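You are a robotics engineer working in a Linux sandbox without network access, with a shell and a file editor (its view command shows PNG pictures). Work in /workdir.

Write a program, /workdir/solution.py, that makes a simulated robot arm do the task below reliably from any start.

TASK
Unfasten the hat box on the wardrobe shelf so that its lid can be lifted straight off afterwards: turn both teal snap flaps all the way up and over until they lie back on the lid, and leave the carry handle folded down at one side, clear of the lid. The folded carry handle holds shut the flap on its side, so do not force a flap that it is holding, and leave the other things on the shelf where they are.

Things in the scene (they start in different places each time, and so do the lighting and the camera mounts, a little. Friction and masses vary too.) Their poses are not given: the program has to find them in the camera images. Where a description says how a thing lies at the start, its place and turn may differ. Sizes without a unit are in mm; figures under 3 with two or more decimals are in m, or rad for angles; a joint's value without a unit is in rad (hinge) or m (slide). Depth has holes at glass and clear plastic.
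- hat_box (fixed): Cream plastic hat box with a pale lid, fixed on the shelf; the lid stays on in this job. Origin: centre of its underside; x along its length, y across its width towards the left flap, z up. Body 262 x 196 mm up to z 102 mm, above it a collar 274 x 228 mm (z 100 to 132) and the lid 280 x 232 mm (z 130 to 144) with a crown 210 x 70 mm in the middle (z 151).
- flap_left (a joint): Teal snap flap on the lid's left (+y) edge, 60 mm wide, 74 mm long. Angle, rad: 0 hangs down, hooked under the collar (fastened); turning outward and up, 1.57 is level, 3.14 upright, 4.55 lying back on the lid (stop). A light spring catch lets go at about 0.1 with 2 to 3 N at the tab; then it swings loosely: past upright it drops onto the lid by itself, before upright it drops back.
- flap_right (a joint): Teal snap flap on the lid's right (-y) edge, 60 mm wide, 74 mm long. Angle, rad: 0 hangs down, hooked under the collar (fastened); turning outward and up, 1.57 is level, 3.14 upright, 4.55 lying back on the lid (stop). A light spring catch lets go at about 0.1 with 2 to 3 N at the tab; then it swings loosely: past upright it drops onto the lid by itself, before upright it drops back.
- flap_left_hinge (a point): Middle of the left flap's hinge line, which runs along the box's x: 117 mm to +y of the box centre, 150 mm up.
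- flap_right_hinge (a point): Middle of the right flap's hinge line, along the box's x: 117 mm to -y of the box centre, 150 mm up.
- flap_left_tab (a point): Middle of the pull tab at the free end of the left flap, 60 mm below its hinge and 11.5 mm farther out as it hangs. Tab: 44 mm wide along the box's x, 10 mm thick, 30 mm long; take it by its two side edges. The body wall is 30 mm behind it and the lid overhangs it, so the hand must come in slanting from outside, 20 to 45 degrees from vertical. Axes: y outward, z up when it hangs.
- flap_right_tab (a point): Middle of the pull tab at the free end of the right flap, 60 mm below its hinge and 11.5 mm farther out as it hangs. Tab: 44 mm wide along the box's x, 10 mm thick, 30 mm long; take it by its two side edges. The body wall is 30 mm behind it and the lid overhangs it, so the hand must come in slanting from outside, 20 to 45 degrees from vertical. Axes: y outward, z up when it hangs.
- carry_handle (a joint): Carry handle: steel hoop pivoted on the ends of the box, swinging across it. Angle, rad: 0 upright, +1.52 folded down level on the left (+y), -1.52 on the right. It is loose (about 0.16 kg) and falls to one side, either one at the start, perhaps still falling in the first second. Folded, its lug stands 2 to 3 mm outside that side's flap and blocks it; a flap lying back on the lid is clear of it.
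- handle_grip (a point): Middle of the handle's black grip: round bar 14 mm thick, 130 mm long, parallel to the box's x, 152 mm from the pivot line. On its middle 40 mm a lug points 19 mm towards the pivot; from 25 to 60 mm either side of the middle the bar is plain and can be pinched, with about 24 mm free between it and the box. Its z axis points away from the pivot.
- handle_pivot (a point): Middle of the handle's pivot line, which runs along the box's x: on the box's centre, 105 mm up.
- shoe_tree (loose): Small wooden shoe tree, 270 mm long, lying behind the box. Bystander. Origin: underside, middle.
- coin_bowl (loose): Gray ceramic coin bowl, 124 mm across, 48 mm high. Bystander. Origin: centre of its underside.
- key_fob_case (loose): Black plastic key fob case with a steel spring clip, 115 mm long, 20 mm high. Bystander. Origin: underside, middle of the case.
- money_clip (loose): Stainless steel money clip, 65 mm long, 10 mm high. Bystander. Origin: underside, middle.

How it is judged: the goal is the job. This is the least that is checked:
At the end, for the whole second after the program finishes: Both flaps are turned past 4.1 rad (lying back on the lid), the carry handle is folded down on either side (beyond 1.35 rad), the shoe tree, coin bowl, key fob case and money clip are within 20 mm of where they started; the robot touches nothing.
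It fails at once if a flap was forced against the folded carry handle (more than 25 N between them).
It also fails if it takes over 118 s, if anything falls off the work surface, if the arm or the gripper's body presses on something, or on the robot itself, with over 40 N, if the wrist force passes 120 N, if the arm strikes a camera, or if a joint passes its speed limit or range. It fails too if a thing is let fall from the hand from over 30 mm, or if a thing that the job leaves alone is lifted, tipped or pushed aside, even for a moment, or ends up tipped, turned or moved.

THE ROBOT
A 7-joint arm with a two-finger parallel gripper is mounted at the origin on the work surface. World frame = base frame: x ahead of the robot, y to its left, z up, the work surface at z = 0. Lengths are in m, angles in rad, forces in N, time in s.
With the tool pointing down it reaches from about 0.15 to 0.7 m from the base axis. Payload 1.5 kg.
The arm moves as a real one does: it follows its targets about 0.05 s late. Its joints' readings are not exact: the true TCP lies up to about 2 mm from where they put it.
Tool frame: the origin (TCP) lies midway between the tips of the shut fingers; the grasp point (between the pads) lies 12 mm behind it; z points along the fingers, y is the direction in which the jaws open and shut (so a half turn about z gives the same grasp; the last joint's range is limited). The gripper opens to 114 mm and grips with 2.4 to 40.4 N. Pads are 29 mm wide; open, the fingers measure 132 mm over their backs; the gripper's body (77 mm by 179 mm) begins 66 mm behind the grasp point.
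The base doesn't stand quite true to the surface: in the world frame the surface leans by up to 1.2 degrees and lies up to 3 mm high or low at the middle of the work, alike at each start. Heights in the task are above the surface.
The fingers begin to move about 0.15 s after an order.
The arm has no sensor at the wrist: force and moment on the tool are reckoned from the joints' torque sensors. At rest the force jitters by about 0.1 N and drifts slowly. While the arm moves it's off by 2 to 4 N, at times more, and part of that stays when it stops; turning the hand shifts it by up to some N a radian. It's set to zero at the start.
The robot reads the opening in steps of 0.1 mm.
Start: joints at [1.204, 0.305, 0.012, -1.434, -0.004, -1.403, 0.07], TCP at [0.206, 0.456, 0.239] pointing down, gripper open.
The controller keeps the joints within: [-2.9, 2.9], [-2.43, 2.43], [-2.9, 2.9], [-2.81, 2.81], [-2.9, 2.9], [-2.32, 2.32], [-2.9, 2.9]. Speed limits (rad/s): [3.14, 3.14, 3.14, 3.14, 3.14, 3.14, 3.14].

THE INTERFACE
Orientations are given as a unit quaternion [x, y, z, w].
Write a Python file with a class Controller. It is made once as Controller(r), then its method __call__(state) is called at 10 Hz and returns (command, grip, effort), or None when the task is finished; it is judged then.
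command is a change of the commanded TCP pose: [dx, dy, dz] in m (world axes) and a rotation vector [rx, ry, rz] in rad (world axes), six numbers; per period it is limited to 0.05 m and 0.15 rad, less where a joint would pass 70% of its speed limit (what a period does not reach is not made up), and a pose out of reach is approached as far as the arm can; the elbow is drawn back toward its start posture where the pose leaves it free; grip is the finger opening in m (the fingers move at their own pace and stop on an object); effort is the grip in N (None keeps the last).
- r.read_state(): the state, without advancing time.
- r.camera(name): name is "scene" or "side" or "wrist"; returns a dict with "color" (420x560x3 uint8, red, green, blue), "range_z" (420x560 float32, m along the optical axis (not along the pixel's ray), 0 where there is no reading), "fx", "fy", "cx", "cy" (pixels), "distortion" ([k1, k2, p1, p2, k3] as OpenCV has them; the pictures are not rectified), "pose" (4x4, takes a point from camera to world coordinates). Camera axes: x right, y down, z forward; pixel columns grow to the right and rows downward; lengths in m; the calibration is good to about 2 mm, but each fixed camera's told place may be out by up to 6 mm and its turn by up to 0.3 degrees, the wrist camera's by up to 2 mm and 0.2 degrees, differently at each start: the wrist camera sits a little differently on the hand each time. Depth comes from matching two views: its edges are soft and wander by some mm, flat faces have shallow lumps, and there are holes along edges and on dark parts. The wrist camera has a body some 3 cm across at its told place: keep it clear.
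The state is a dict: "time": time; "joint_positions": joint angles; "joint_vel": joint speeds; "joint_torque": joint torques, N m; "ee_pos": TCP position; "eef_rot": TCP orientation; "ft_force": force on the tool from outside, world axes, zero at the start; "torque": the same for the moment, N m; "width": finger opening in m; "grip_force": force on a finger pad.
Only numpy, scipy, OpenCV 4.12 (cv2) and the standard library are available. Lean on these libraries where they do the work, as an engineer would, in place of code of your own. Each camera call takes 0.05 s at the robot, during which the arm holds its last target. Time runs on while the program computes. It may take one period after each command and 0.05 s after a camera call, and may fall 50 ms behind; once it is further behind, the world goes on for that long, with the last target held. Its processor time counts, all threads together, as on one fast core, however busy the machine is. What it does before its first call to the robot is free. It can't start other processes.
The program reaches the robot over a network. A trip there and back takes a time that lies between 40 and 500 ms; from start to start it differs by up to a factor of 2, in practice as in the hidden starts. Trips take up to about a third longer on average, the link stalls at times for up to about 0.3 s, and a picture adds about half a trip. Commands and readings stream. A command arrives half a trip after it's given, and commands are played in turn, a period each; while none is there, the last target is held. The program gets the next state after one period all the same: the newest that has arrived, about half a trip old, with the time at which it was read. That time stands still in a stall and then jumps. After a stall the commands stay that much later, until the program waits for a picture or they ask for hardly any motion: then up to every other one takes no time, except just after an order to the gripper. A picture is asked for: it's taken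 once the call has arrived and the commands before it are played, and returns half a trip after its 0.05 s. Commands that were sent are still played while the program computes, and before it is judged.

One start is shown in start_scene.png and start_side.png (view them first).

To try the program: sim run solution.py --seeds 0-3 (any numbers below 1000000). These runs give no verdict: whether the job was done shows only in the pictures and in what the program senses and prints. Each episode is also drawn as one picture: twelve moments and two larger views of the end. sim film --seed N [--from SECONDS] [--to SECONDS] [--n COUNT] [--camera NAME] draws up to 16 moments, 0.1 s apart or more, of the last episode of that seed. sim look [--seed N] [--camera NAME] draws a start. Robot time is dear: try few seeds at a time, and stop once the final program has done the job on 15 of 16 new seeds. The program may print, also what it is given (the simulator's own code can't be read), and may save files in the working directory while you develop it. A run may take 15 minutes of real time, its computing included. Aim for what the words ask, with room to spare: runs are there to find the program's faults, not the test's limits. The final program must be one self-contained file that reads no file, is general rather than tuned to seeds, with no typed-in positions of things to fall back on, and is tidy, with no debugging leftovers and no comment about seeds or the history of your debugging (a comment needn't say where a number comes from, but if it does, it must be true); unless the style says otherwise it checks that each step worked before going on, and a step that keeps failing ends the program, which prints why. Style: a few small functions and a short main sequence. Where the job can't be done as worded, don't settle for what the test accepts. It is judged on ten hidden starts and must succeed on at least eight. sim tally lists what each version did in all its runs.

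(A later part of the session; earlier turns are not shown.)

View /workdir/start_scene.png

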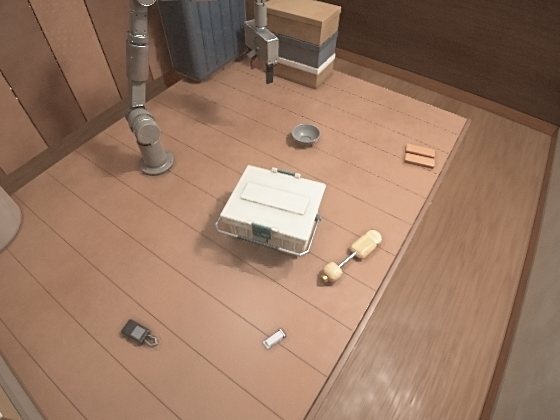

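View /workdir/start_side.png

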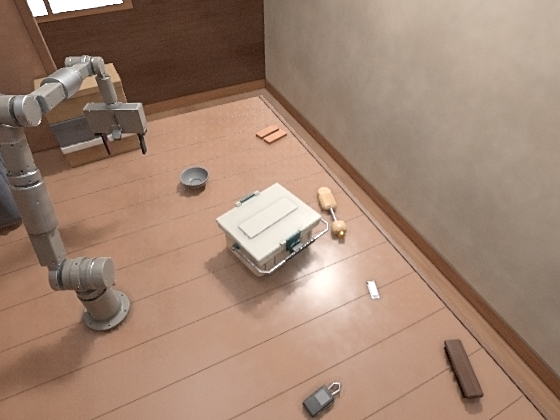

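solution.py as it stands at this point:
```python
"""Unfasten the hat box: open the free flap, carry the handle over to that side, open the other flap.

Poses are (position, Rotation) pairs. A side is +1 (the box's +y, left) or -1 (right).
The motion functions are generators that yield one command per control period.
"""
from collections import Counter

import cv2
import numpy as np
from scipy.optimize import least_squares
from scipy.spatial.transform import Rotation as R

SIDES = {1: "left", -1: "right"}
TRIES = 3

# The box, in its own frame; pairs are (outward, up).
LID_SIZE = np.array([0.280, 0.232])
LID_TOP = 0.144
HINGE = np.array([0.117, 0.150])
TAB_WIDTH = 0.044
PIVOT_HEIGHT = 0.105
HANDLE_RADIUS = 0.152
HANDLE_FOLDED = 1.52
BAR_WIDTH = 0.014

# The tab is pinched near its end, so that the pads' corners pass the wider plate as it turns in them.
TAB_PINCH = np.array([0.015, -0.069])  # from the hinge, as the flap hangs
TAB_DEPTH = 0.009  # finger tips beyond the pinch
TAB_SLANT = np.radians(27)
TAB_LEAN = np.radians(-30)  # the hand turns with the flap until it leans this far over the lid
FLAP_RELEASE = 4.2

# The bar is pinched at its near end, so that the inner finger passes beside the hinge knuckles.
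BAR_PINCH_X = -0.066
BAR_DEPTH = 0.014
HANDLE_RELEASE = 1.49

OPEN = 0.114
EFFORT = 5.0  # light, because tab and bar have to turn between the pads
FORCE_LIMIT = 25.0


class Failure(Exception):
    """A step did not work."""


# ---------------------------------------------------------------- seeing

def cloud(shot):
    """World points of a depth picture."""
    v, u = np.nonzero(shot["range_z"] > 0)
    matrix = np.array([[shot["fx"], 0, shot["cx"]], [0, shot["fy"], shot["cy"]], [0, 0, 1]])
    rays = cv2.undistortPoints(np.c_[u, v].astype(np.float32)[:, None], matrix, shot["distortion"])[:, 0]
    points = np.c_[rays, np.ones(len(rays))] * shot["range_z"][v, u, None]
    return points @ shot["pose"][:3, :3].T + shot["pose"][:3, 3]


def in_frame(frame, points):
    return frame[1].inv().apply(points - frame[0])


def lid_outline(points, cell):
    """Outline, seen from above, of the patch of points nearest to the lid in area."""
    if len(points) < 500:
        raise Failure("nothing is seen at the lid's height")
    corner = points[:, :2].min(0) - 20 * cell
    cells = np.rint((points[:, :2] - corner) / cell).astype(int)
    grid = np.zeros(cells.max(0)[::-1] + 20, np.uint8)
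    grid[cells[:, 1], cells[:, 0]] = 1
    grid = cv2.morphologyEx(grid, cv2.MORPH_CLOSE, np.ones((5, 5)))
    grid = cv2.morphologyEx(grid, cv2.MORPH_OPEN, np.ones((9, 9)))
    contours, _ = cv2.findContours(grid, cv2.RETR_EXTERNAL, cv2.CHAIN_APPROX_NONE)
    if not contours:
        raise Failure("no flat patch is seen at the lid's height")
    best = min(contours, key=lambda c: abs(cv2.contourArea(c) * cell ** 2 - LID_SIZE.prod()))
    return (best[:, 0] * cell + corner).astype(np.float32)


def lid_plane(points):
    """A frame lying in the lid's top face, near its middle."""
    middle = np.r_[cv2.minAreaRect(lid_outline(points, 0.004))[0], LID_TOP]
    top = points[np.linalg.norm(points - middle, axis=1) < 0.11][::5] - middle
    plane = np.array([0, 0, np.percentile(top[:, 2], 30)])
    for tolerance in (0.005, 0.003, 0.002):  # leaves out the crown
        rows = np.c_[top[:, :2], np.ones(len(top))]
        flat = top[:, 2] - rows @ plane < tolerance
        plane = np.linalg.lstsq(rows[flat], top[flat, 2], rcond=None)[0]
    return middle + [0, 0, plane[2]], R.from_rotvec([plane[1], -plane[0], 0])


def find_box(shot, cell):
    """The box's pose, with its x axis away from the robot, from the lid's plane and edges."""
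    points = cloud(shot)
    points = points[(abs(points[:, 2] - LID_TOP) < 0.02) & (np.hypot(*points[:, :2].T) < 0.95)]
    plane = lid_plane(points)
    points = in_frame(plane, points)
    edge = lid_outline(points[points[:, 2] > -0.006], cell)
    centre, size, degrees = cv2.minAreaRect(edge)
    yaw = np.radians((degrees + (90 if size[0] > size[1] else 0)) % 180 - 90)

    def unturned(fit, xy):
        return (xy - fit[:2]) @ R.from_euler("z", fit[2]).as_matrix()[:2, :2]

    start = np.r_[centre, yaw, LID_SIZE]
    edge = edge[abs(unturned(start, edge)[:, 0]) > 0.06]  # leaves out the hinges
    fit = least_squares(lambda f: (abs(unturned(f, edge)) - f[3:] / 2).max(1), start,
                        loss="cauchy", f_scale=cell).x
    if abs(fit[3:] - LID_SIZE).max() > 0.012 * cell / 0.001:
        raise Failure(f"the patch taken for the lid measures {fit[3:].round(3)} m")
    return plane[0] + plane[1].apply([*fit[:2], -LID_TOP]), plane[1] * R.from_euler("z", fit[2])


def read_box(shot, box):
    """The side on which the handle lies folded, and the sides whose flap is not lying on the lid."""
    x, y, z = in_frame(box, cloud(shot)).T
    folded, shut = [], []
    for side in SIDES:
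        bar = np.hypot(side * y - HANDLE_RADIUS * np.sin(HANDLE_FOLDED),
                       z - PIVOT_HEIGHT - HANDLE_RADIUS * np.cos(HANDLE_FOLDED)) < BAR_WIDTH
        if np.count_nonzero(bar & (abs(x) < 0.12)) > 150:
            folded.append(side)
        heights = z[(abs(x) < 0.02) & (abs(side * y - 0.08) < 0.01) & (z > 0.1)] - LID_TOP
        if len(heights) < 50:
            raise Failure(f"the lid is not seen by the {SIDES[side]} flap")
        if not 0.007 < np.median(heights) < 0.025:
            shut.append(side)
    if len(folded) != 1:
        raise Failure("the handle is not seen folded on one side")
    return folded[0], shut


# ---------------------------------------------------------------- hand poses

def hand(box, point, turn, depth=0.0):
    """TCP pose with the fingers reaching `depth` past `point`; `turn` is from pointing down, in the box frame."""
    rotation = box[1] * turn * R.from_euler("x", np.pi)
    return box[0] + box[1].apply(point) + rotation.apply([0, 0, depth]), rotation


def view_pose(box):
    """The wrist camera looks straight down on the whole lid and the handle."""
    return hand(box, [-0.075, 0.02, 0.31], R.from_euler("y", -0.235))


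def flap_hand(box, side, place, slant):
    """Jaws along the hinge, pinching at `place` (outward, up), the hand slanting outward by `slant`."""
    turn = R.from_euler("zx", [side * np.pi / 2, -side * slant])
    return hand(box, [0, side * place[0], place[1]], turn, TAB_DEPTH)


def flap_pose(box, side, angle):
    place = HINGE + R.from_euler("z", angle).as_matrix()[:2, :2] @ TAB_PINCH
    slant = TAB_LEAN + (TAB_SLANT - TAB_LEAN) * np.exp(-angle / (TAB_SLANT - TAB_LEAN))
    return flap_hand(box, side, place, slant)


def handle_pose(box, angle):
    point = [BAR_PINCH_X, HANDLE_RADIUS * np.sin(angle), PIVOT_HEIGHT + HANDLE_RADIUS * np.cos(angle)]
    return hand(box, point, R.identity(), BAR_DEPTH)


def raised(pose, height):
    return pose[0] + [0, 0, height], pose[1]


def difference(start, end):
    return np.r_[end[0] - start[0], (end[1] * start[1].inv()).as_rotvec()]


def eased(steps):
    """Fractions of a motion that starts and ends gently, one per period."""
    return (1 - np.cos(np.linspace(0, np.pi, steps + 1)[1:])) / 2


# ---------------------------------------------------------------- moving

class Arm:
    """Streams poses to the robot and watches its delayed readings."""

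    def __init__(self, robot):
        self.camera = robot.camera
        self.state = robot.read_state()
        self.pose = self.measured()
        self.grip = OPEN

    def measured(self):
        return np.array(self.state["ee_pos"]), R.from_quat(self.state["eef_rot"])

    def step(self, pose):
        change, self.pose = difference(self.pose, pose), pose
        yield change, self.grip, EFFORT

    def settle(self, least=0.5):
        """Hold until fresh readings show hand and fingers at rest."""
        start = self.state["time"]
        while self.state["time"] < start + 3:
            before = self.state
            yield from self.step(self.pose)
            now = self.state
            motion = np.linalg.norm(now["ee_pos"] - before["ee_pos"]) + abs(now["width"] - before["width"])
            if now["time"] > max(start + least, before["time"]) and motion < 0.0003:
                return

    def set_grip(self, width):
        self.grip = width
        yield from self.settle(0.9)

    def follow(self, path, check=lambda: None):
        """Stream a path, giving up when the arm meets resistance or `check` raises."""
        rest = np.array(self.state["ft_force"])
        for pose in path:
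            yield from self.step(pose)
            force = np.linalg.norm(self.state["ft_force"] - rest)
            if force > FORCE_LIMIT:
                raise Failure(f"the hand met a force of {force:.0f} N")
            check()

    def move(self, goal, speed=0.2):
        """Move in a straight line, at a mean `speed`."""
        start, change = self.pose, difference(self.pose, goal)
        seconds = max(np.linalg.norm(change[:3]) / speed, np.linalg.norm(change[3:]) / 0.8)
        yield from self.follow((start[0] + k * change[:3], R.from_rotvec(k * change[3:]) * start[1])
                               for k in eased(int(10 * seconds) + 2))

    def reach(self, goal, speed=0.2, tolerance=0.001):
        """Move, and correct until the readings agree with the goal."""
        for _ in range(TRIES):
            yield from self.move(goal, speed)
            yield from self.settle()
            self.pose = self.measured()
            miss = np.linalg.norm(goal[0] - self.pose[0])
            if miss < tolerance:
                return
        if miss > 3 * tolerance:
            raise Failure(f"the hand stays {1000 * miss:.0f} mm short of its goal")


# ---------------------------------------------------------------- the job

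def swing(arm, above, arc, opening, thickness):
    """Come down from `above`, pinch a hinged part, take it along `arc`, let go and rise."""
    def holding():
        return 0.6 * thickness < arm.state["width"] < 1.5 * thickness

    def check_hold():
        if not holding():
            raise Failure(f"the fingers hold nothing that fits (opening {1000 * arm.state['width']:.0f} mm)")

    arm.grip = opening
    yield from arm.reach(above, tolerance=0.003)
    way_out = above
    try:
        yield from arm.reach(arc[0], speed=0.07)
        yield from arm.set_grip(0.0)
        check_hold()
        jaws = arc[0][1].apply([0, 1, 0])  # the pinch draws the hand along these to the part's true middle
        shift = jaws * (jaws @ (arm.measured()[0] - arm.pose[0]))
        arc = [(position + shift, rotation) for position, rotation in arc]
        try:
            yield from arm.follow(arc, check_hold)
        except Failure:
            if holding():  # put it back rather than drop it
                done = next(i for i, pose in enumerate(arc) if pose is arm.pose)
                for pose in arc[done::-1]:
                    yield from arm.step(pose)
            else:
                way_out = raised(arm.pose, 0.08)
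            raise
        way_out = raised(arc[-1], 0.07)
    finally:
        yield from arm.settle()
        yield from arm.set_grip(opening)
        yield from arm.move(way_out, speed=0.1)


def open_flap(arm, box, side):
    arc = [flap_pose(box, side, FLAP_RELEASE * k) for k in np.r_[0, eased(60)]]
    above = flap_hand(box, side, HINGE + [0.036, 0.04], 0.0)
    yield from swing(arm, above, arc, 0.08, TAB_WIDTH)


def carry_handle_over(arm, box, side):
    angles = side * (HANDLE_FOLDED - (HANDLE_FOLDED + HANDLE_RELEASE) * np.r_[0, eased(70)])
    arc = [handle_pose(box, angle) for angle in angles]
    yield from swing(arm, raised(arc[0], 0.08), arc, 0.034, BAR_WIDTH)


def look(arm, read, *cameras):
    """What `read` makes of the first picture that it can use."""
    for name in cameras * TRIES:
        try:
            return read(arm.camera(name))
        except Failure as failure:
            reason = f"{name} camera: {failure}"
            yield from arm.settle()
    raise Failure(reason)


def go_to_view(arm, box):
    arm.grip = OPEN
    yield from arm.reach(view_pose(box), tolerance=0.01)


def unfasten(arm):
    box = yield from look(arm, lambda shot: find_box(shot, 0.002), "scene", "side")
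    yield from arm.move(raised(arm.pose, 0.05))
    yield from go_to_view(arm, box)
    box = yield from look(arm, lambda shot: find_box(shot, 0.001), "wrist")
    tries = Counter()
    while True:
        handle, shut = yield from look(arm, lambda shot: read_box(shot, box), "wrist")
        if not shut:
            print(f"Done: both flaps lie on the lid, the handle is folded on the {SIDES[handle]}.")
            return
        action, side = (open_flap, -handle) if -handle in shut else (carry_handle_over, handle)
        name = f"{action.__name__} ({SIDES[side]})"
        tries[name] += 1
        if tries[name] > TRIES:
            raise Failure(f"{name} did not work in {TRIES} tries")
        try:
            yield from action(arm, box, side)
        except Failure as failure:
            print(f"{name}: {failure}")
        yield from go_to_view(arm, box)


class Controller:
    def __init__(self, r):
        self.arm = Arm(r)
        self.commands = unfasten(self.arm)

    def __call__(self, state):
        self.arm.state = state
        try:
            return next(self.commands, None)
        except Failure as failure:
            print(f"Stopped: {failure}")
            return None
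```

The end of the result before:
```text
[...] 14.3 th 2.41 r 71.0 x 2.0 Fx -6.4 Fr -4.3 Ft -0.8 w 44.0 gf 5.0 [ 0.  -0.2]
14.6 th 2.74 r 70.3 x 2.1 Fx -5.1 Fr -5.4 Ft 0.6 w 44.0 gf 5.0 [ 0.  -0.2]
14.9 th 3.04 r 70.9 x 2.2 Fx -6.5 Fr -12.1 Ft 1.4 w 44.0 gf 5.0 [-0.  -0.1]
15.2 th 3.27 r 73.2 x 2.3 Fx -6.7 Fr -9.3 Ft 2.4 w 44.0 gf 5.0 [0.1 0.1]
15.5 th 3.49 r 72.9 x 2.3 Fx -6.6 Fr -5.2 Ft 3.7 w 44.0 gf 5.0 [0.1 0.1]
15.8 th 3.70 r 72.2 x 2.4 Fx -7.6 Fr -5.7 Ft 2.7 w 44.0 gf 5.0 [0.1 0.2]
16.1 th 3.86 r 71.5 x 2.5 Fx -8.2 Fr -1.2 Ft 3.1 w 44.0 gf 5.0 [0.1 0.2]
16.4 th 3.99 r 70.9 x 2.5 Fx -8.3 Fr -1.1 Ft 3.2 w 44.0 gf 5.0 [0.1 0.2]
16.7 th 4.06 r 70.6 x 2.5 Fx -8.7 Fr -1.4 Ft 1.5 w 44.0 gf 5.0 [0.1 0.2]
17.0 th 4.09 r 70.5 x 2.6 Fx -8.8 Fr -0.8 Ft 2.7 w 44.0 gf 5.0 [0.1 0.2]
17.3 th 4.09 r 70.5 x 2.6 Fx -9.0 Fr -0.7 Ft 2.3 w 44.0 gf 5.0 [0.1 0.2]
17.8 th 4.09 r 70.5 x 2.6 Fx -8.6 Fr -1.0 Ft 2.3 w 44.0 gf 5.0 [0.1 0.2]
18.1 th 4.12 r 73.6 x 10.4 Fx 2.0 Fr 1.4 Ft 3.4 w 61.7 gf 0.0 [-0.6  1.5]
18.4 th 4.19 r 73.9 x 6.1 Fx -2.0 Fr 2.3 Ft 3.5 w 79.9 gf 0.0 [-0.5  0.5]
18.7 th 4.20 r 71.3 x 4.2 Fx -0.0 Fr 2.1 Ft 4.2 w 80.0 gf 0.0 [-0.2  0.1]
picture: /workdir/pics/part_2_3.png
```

```bash
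cd /workdir; python3 - <<'E'
s=open('solution.py').read()
def rep(a,b):
    global s
    assert s.count(a)==1,a
    s=s.replace(a,b)
rep("TAB_SLANT = np.radians(27)\n","TAB_SLANTS = np.radians([27, 20])  # less slant at the edge of the arm's reach,\nTAB_DISTANCES = [0.68, 0.71]  # that is, with the hinge this far from the base\n")
rep("0.012 * cell / 0.001","0.03")
rep('''    slant = TAB_LEAN + (TAB_SLANT - TAB_LEAN) * np.exp(-angle / (TAB_SLANT - TAB_LEAN))
    return flap_hand(box, side, place, slant)''','''    distance = np.linalg.norm((box[0] + box[1].apply([0, side * HINGE[0], 0]))[:2])
    sweep = np.interp(distance, TAB_DISTANCES, TAB_SLANTS) - TAB_LEAN
    return flap_hand(box, side, place, TAB_LEAN + sweep * np.exp(-angle / sweep))''')
rep('''def flap_pose(box, side, angle):
''','''def flap_pose(box, side, angle):
    """The hand turns with the flap at first, then less and less while the tab turns in the pads."""
''')
rep("# the hand turns with the flap until it leans this far over the lid","# slant towards the end of the swing, over the lid")
rep("least=0.5","least=0.7");rep("settle(0.9)","settle(1.1)")
a=s.index("def swing(");b=s.index("def open_flap")
s=s[:a]+'''def pinch_and_turn(arm, arc, thickness):
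    """Close the fingers on a hinged part and take it along `arc`."""
    def holding():
        return 0.6 * thickness < arm.state["width"] < 1.5 * thickness

    def check_hold():
        if not holding():
            raise Failure(f"the part is not between the fingers (opening {1000 * arm.state['width']:.0f} mm)")

    yield from arm.set_grip(0.0)
    check_hold()
    jaws = arc[0][1].apply([0, 1, 0])  # the pinch draws the hand along this axis to the part's true middle
    shift = jaws * (jaws @ (arm.measured()[0] - arm.pose[0]))
    arc = [(position + shift, rotation) for position, rotation in arc]
    try:
        yield from arm.follow(arc, check_hold)
    except Failure:
        if holding():  # put it back rather than drop it
            reached = [pose is arm.pose for pose in arc].index(True)
            for pose in arc[reached::-1]:
                yield from arm.step(pose)
        raise


def swing(arm, above, arc, opening, thickness):
    """Come down from `above` and swing a part along `arc`; whatever came of it, let go and back off."""
    arm.grip = opening
    try:
        yield from arm.reach(above, tolerance=0.003)
        yield from arm.reach(arc[0], speed=0.07)
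        yield from pinch_and_turn(arm, arc, thickness)
    except Failure as failure:
        print(f"Swing given up: {failure}")
    yield from arm.settle()
    yield from arm.set_grip(opening)
    position, rotation = arm.pose
    yield from arm.move((position - rotation.apply([0, 0, 0.08]), rotation), speed=0.1)


'''+s[b:]
rep('''        try:
            yield from action(arm, box, side)
        except Failure as failure:
            print(f"{name}: {failure}")
''','''        print(f"{name}, try {tries[name]}")
        yield from action(arm, box, side)
''')
open('solution.py','w').write(s)
E
cat solution.py devtail.py > dev.py
# fault injection: minimum slant throughout; first flap try misses; first handle try trips the force guard
cat dev.py > fault.py; cat >> fault.py <<'E'
TAB_SLANTS=np.radians([20,20])
_of=open_flap;_ch=carry_handle_over;_n=Counter()
def open_flap(arm,box,side):
    _n['f']+=1
    if _n['f']==1: box=(box[0]+box[1].apply([0,side*.04,0]),box[1])
    yield from _of(arm,box,side)
_fo=Arm.follow
def _f(s,path,check=lambda:None):
    k=[0]
    def c():
        check();k[0]+=1
        if s.grip==0 and s.state['width']<.02 and k[0]==25 and not _n['h']:
            _n['h']=1; raise Failure('injected force')
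    yield from _fo(s,path,c)
Arm.follow=_f
E
sim run fault.py --seeds 16 | python3 sm.py
python3 - <<'E'
from solution import *
import pickle,glob
for f in sorted(glob.glob('data/r*.pkl')):
    log,shots=pickle.load(open(f,'rb'));w=[s for n,s in shots if n=='wrist'];box=find_box(w[0],.001);o=[]
    for s in w[1:]:
        x,y,z=in_frame(box,cloud(s)).T
        o.append([(int(((np.hypot(d*y-.1518,z-.1127)<.014)&(abs(x)<.12)).sum()),round(float(np.median(z[(abs(x)<.02)&(abs(d*y-.08)<.01)&(z>.1)])*1e3-144))) for d in(1,-1)])
    print(o)
E
```

```text
seed 16: ran (94.23 s)
  peaks : {'wrist_N': 12.1, 'joint_speed': 0.55}
  printed:
    open_flap (right), try 1
    Swing given up: the part is not between the fingers (opening 1 mm)
    open_flap (right), try 2
    carry_handle_over (left), try 1
    Swing given up: injected force
    carry_handle_over (left), try 2
    open_flap (left), try 1
    Done: both flaps lie on the lid, the handle is folded on the right.
    log 1799216771101
1 run

seed 16 box [508.2  55.3   3.7] yaw -2 |q|max [1.2 0.6 0.4 1.8 0.5 1.5 2.1] elbow 1.32
  shift [ 0.  -0.   0.2] Fmin [-1.3  0.  -0. ] Fmax [0.  0.8 0.6] w 0.5-0.5 end [  -0.2 -168.9   72.4]
  shift [ 4.3 -0.2  1. ] Fmin [-11.1  -6.4 -12.7] Fmax [8.7 5.  0.3] w 44.0-45.9 end [  4.4 -61.2 172.5] flap 4.27
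  shift [-0.3 -0.1 -0.2] Fmin [-8.3 -3.1 -3.8] Fmax [1.3 1.6 9.4] w 13.8-13.9 end [-61.6 151.5 104. ] bar z 113.8
  shift [-0.2 -0.1 -0.2] Fmin [-6.1 -1.1 -3.4] Fmax [5.8 5.9 6.3] w 13.8-13.8 end [ -65.8 -151.3  102.7] bar z 114.0
  shift [3.6 0.3 0.1] Fmin [-10.4  -4.3 -11.2] Fmax [6.4 7.3 2.3] w 43.9-45.0 end [  3.4  62.2 173.7] flap 4.27
[[(3, 0), (2168, 0)], [(0, 12), (2206, 0)], [(2149, 12), (0, 0)], [(2268, 12), (0, 12)]]
[[(2158, 0), (1, 0)], [(2228, 0), (0, 12)], [(0, 0), (2108, 12)], [(1, 12), (2129, 12)]]
[[(2220, 0), (0, 0)], [(2185, 0), (0, 12)], [(0, 0), (2096, 12)], [(0, 12), (2107, 12)]]
[[(0, 0), (2099, 0)], [(0, 12), (2179, 0)], [(2187, 12), (0, 0)], [(2211, 12), (0, 12)]]
[[(4, 0), (2107, 0)], [(0, 12), (2132, 0)], [(2256, 12), (0, 0)], [(2293, 12), (0, 12)]]
[[(2207, 0), (1, 0)], [(2351, 0), (0, 12)], [(0, 0), (2125, 12)], [(1, 12), (2190, 12)]]
[[(2310, 0), (0, 0)], [(2208, 0), (0, 0)], [(2140, 0), (0, 12)], [(2186, 0), (0, 12)], [(0, 0), (2233, 12)], [(1, 12), (2229, 12)]]
```

```bash
cd /workdir; sed -n 1,45p solution.py; sed -n '/^def open_flap/,$p' solution.py; sim run solution.py --seeds 100-107 | grep -v ', try 1$' | sed 's/(forces smoothed.*limit)//'
```

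```text
"""Unfasten the hat box: open the free flap, carry the handle over to that side, open the other flap.

Poses are (position, Rotation) pairs. A side is +1 (the box's +y, left) or -1 (right).
The motion functions are generators that yield one command per control period.
"""
from collections import Counter

import cv2
import numpy as np
from scipy.optimize import least_squares
from scipy.spatial.transform import Rotation as R

SIDES = {1: "left", -1: "right"}
TRIES = 3

# The box, in its own frame; pairs are (outward, up).
LID_SIZE = np.array([0.280, 0.232])
LID_TOP = 0.144
HINGE = np.array([0.117, 0.150])
TAB_WIDTH = 0.044
PIVOT_HEIGHT = 0.105
HANDLE_RADIUS = 0.152
HANDLE_FOLDED = 1.52
BAR_WIDTH = 0.014

# The tab is pinched near its end, so that the pads' corners pass the wider plate as it turns in them.
TAB_PINCH = np.array([0.015, -0.069])  # from the hinge, as the flap hangs
TAB_DEPTH = 0.009  # finger tips beyond the pinch
TAB_SLANTS = np.radians([27, 20])  # less slant at the edge of the arm's reach,
TAB_DISTANCES = [0.68, 0.71]  # that is, with the hinge this far from the base
TAB_LEAN = np.radians(-30)  # slant towards the end of the swing, over the lid
FLAP_RELEASE = 4.2

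# The bar is pinched at its near end, so that the inner finger passes beside the hinge knuckles.
BAR_PINCH_X = -0.066
BAR_DEPTH = 0.014
HANDLE_RELEASE = 1.49

OPEN = 0.114
EFFORT = 5.0  # light, because tab and bar have to turn between the pads
FORCE_LIMIT = 25.0


class Failure(Exception):
    """A step did not work."""
def open_flap(arm, box, side):
    arc = [flap_pose(box, side, FLAP_RELEASE * k) for k in np.r_[0, eased(60)]]
    above = flap_hand(box, side, HINGE + [0.036, 0.04], 0.0)
    yield from swing(arm, above, arc, 0.08, TAB_WIDTH)


def carry_handle_over(arm, box, side):
    angles = side * (HANDLE_FOLDED - (HANDLE_FOLDED + HANDLE_RELEASE) * np.r_[0, eased(70)])
    arc = [handle_pose(box, angle) for angle in angles]
    yield from swing(arm, raised(arc[0], 0.08), arc, 0.034, BAR_WIDTH)


def look(arm, read, *cameras):
    """What `read` makes of the first picture that it can use."""
    for name in cameras * TRIES:
        try:
            return read(arm.camera(name))
        except Failure as failure:
            reason = f"{name} camera: {failure}"
            yield from arm.settle()
    raise Failure(reason)


def go_to_view(arm, box):
    arm.grip = OPEN
    yield from arm.reach(view_pose(box), tolerance=0.01)


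def unfasten(arm):
    box = yield from look(arm, lambda shot: find_box(shot, 0.002), "scene", "side")
    yield from arm.move(raised(arm.pose, 0.05))
    yield from go_to_view(arm, box)
    box = yield from look(arm, lambda shot: find_box(shot, 0.001), "wrist")
    tries = Counter()
    while True:
        handle, shut = yield from look(arm, lambda shot: read_box(shot, box), "wrist")
        if not shut:
            print(f"Done: both flaps lie on the lid, the handle is folded on the {SIDES[handle]}.")
            return
        action, side = (open_flap, -handle) if -handle in shut else (carry_handle_over, handle)
        name = f"{action.__name__} ({SIDES[side]})"
        tries[name] += 1
        if tries[name] > TRIES:
            raise Failure(f"{name} did not work in {TRIES} tries")
        print(f"{name}, try {tries[name]}")
        yield from action(arm, box, side)
        yield from go_to_view(arm, box)


class Controller:
    def __init__(self, r):
        self.arm = Arm(r)
        self.commands = unfasten(self.arm)

    def __call__(self, state):
        self.arm.state = state
        try:
            return next(self.commands, None)
        except Failure as failure:
            print(f"Stopped: {failure}")
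            return None
seed 100: ran (62.93 s)
  peaks : {'wrist_N': 10.29, 'joint_speed': 0.54}
  printed:
    Done: both flaps lie on the lid, the handle is folded on the right.
seed 101: ran (66.67 s)
  peaks : {'wrist_N': 9.92, 'joint_speed': 0.44}
  printed:
    Done: both flaps lie on the lid, the handle is folded on the left.
seed 102: ran (64.03 s)
  peaks : {'wrist_N': 9.63, 'joint_speed': 0.63}
  printed:
    Done: both flaps lie on the lid, the handle is folded on the right.
seed 103: ran (66.6 s)
  peaks : {'wrist_N': 11.16, 'joint_speed': 0.53}
  printed:
    Done: both flaps lie on the lid, the handle is folded on the right.
seed 104: ran (63.1 s)
  peaks : {'wrist_N': 11.14, 'joint_speed': 0.57}
  printed:
    Done: both flaps lie on the lid, the handle is folded on the left.
seed 105: ran (64.33 s)
  peaks : {'wrist_N': 10.74, 'joint_speed': 0.58}
  printed:
    Done: both flaps lie on the lid, the handle is folded on the left.
seed 106: ran (68.51 s)
  peaks : {'wrist_N': 10.25, 'joint_speed': 0.52}
  printed:
    Done: both flaps lie on the lid, the handle is folded on the right.
seed 107: ran (67.29 s)
  peaks : {'wrist_N': 11.15, 'joint_speed': 0.45}
  printed:
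    Done: both flaps lie on the lid, the handle is folded on the left.
seed 100 drawn, picture: /workdir/pics/film_35_100.png
seed 101 drawn, picture: /workdir/pics/film_35_101.png
seed 102 drawn, picture: /workdir/pics/film_35_102.png
seed 103 drawn, picture: /workdir/pics/film_35_103.png
seed 104 drawn, picture: /workdir/pics/film_35_104.png
seed 105 drawn, picture: /workdir/pics/film_35_105.png
seed 106 drawn, picture: /workdir/pics/film_35_106.png
seed 107 drawn, picture: /workdir/pics/film_35_107.png
8 run
```

```bash
cd /workdir; sim run solution.py --seeds 108-115 | grep -v ', try 1$' | sed 's/(forces smoothed.*limit)//' | grep -v drawn; python3 - <<'E'
import cv2,glob,numpy as np
for k,rg in enumerate((range(100,108),range(108,116))):
    T=[]
    for s in rg:
        im=cv2.imread(glob.glob('pics/film_*_%d.png'%s)[0])
        a,b=im[0:225,0:300],im[450:675,900:1200]
        t=np.hstack([im[675:1125,100:500],np.vstack([a,b]),cv2.absdiff(a,b).repeat(2,0).repeat(2,1)[:,150:480]]).copy()
        cv2.putText(t,str(s),(5,440),0,1,(255,255,255),2);T.append(t)
    cv2.imwrite('pics/sum%d.png'%k,np.vstack([np.hstack(T[i:i+2]) for i in range(0,8,2)]))
E
sim tally
```

View /workdir/pics/sum0.png

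View /workdir/pics/sum1.png

```text
seed 108: ran (64.92 s)
  peaks : {'wrist_N': 10.1, 'joint_speed': 0.49}
  printed:
    Done: both flaps lie on the lid, the handle is folded on the left.
seed 109: ran (66.85 s)
  peaks : {'wrist_N': 11.99, 'joint_speed': 0.5}
  printed:
    Done: both flaps lie on the lid, the handle is folded on the right.
seed 110: ran (66.48 s)
  peaks : {'wrist_N': 9.29, 'joint_speed': 0.5}
  printed:
    Done: both flaps lie on the lid, the handle is folded on the left.
seed 111: ran (66.24 s)
  peaks : {'wrist_N': 9.66, 'joint_speed': 0.49}
  printed:
    Done: both flaps lie on the lid, the handle is folded on the right.
seed 112: ran (62.78 s)
  peaks : {'wrist_N': 9.43, 'joint_speed': 0.59}
  printed:
    Done: both flaps lie on the lid, the handle is folded on the left.
seed 113: ran (65.69 s)
  peaks : {'wrist_N': 11.77, 'joint_speed': 0.5}
  printed:
    Done: both flaps lie on the lid, the handle is folded on the left.
seed 114: ran (65.83 s)
  peaks : {'wrist_N': 8.95, 'joint_speed': 0.56}
  printed:
    Done: both flaps lie on the lid, the handle is folded on the right.
seed 115: ran (65.74 s)
  peaks : {'wrist_N': 10.42, 'joint_speed': 0.52}
  printed:
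    Done: both flaps lie on the lid, the handle is folded on the left.
8 run
version 1, grab.py: 6 runs, on seeds 0-5; peak wrist force 0 N, highest fall 0 mm, largest shift of a thing to be left alone 0 mm
version 2, ex.py: 2 runs, on seeds 0-1; peak wrist force 7 N, highest fall 0 mm, largest shift of a thing to be left alone 0 mm
version 3, grab.py: 12 runs, on seeds 10-21; peak wrist force 0 N, highest fall 0 mm, largest shift of a thing to be left alone 0 mm
version 4, dev.py: 2 runs, on seeds 0-1; peak wrist force 19 N, highest fall 0 mm, largest shift of a thing to be left alone 0 mm
version 5, dev.py: 4 runs, on seeds 0-3; peak wrist force 12 N, highest fall 0 mm, largest shift of a thing to be left alone 0 mm
version 6, fault.py: 1 runs, on seeds 16; peak wrist force 12 N, highest fall 0 mm, largest shift of a thing to be left alone 0 mm
version 7, solution.py as it stands: 16 runs, on seeds 100-115; peak wrist force 12 N, highest fall 0 mm, largest shift of a thing to be left alone 0 mm
```

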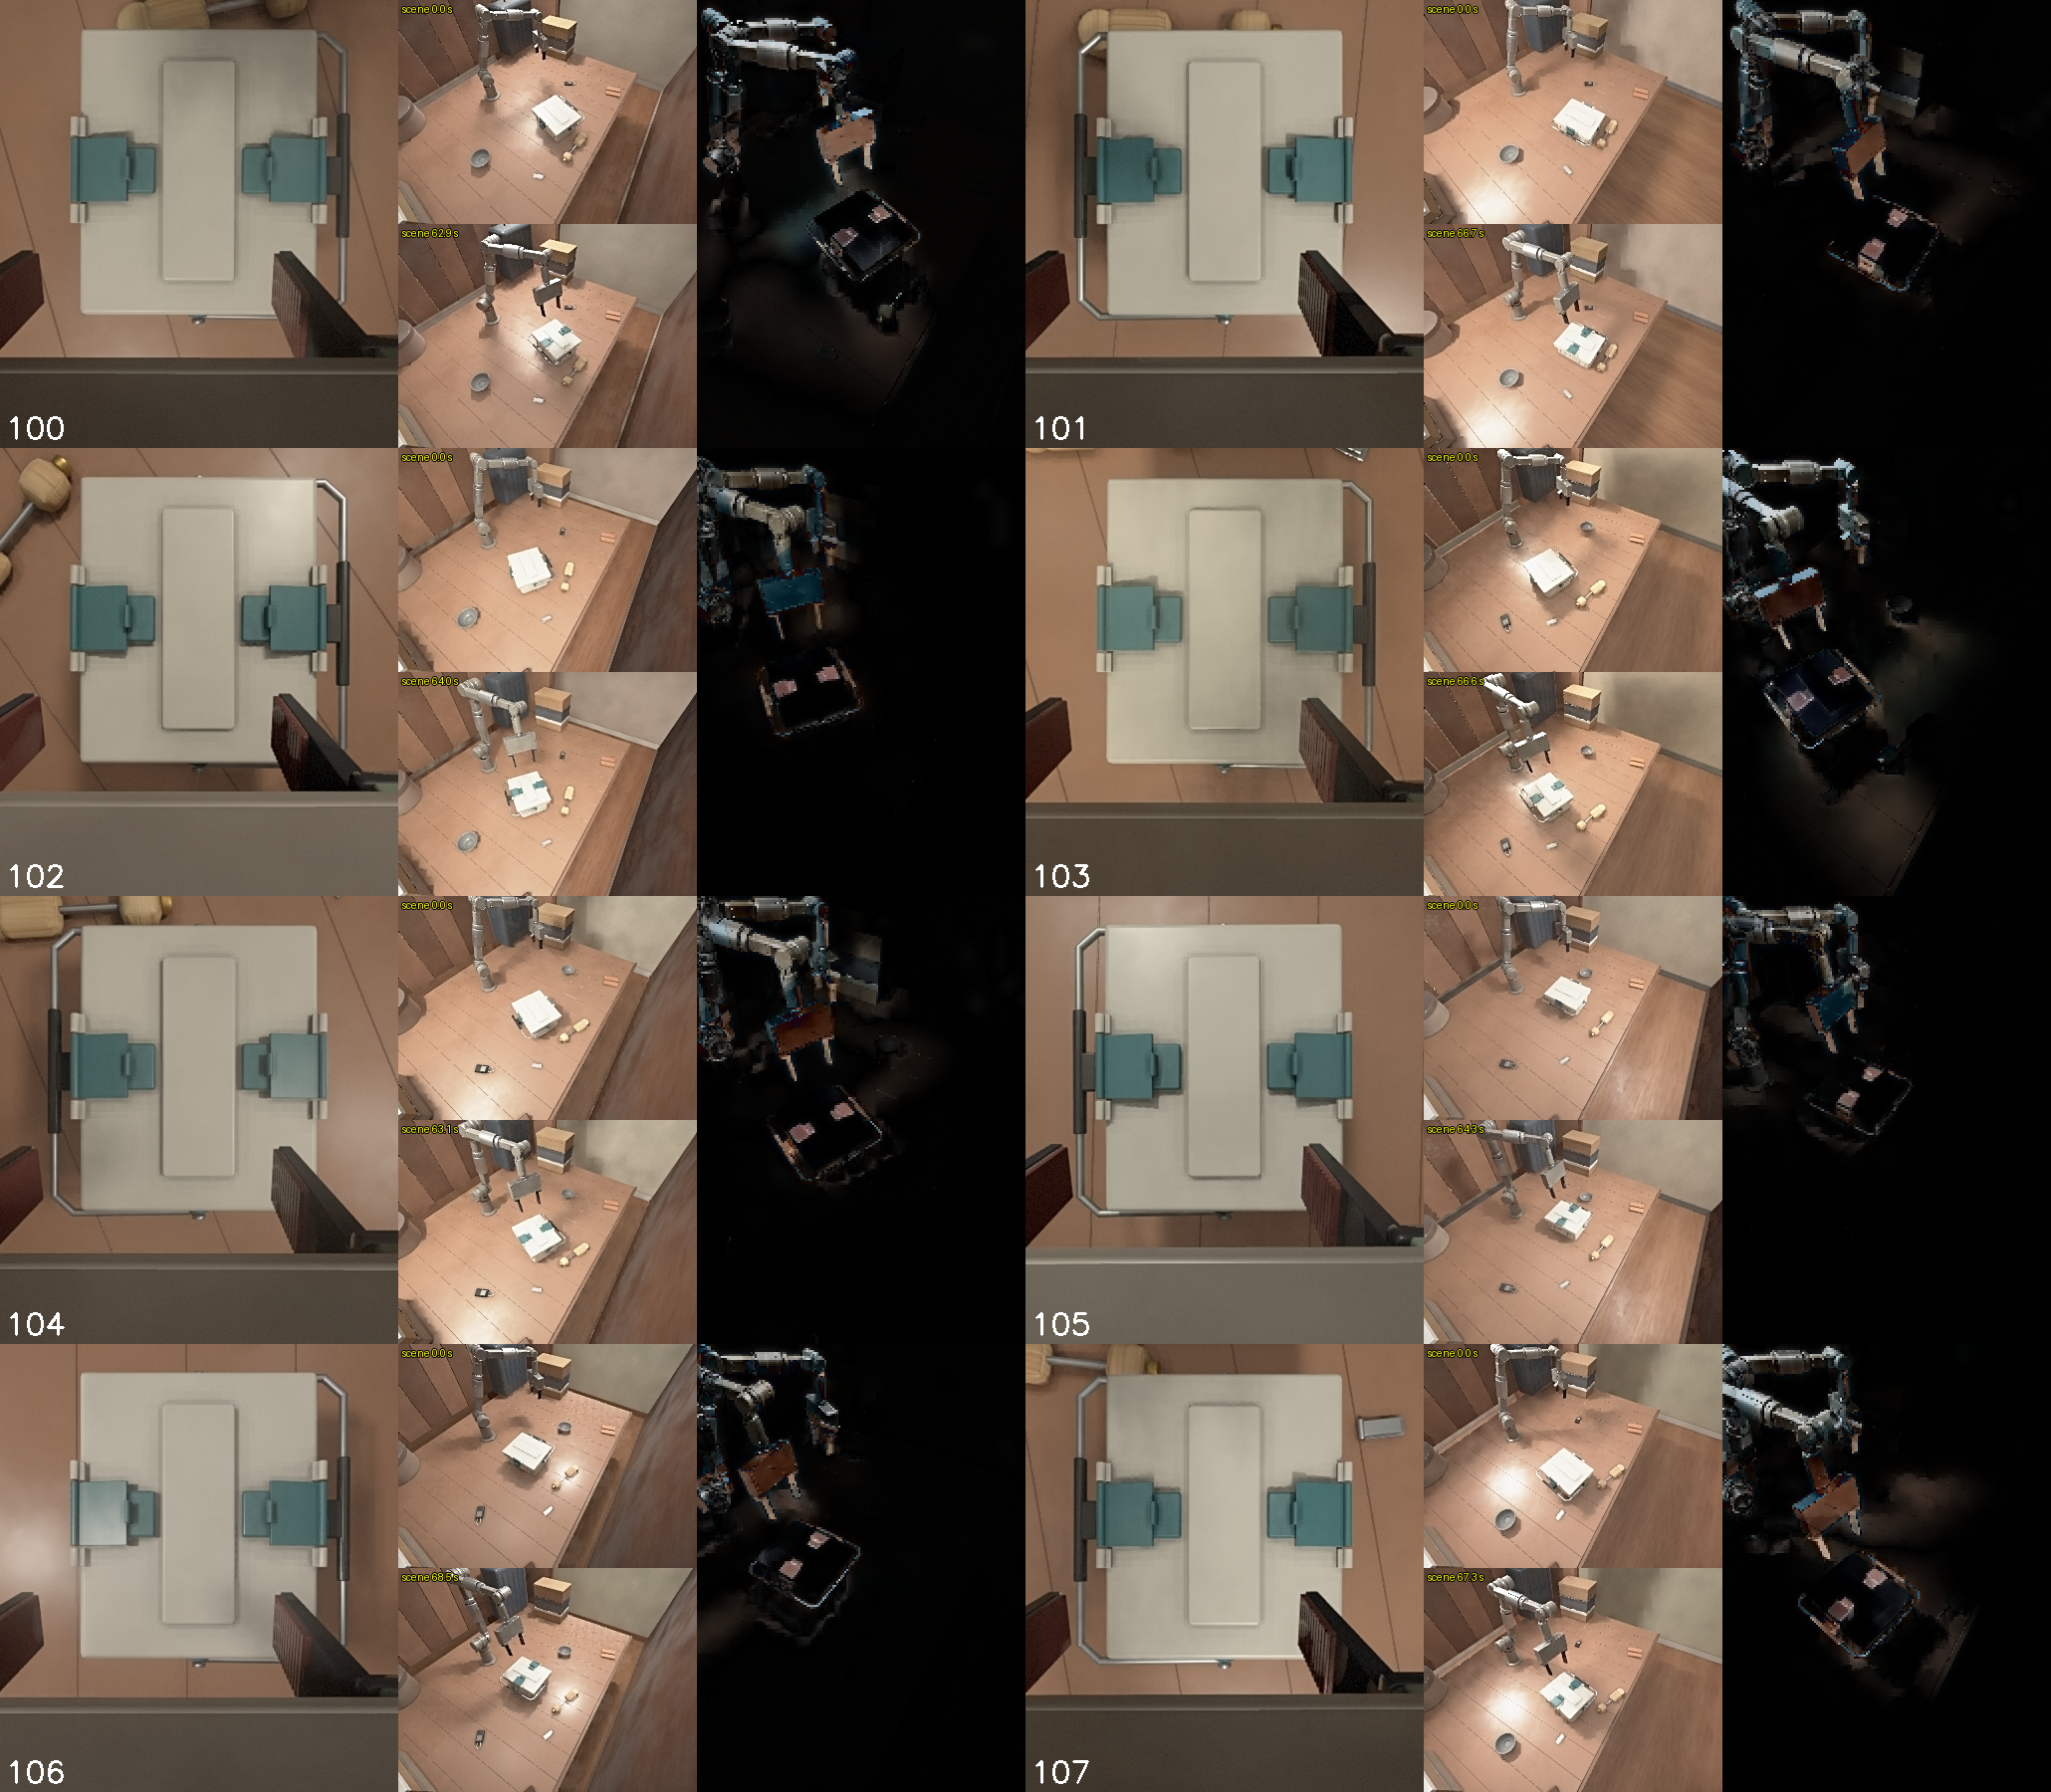

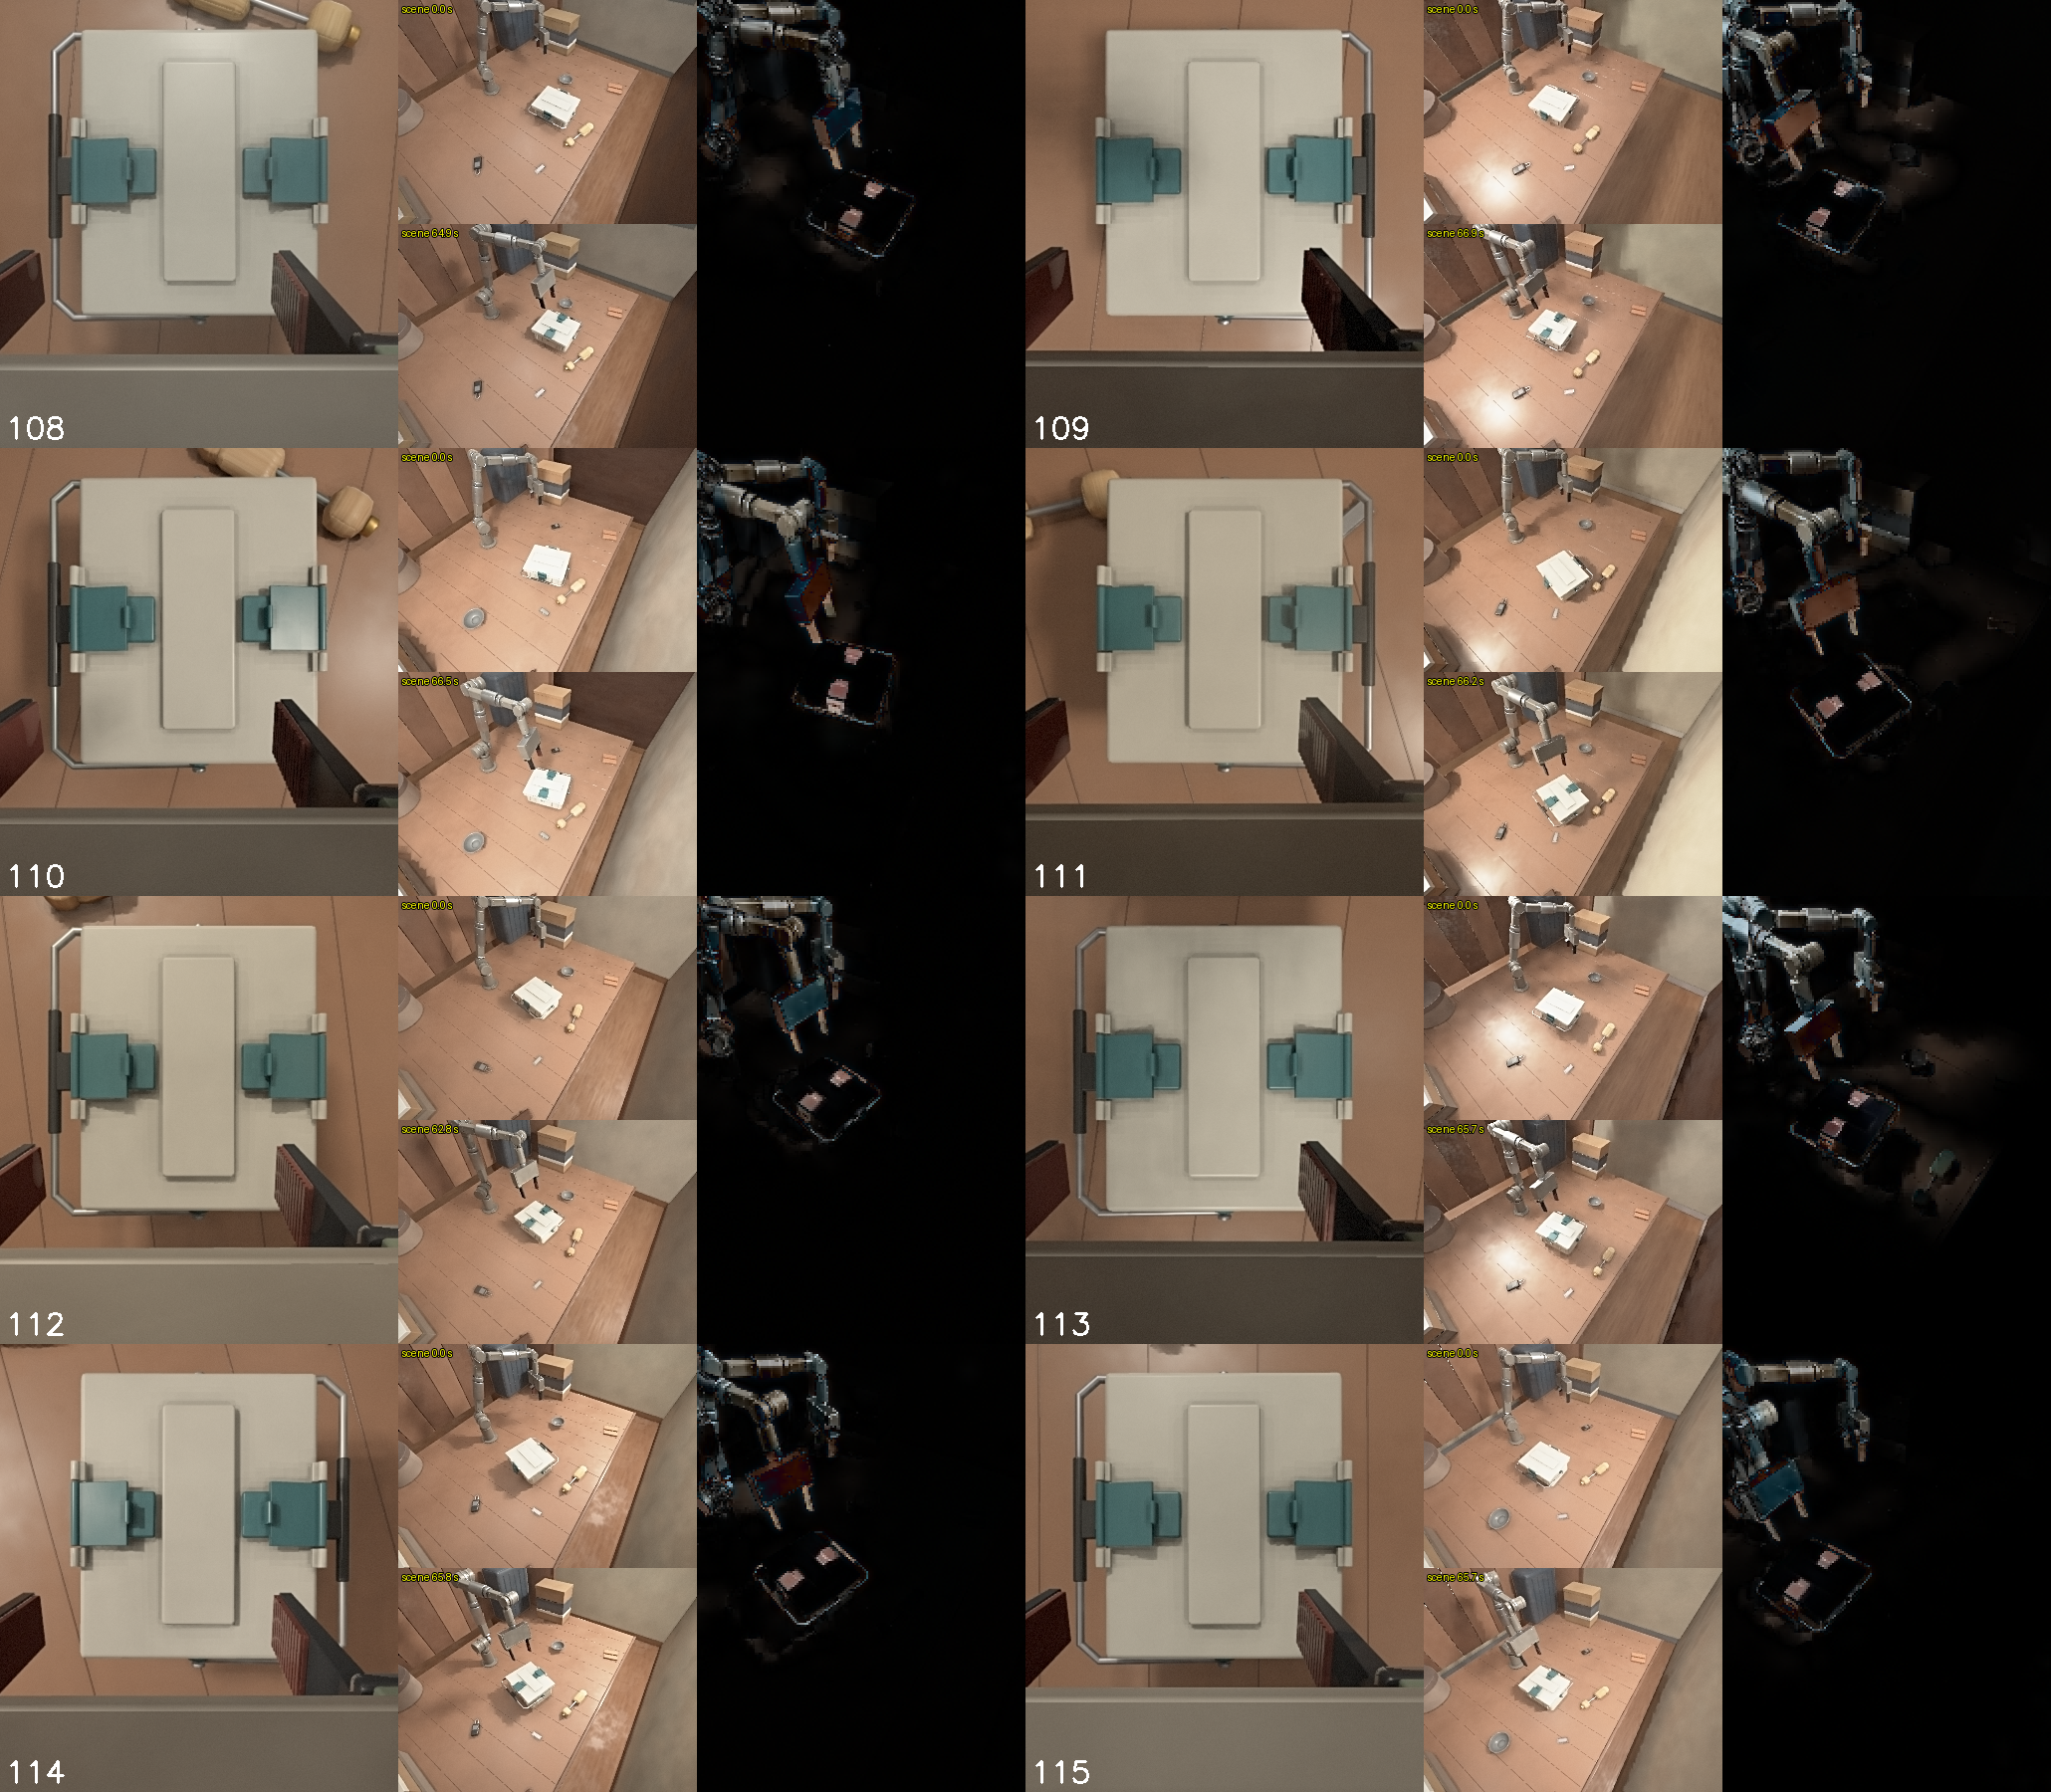

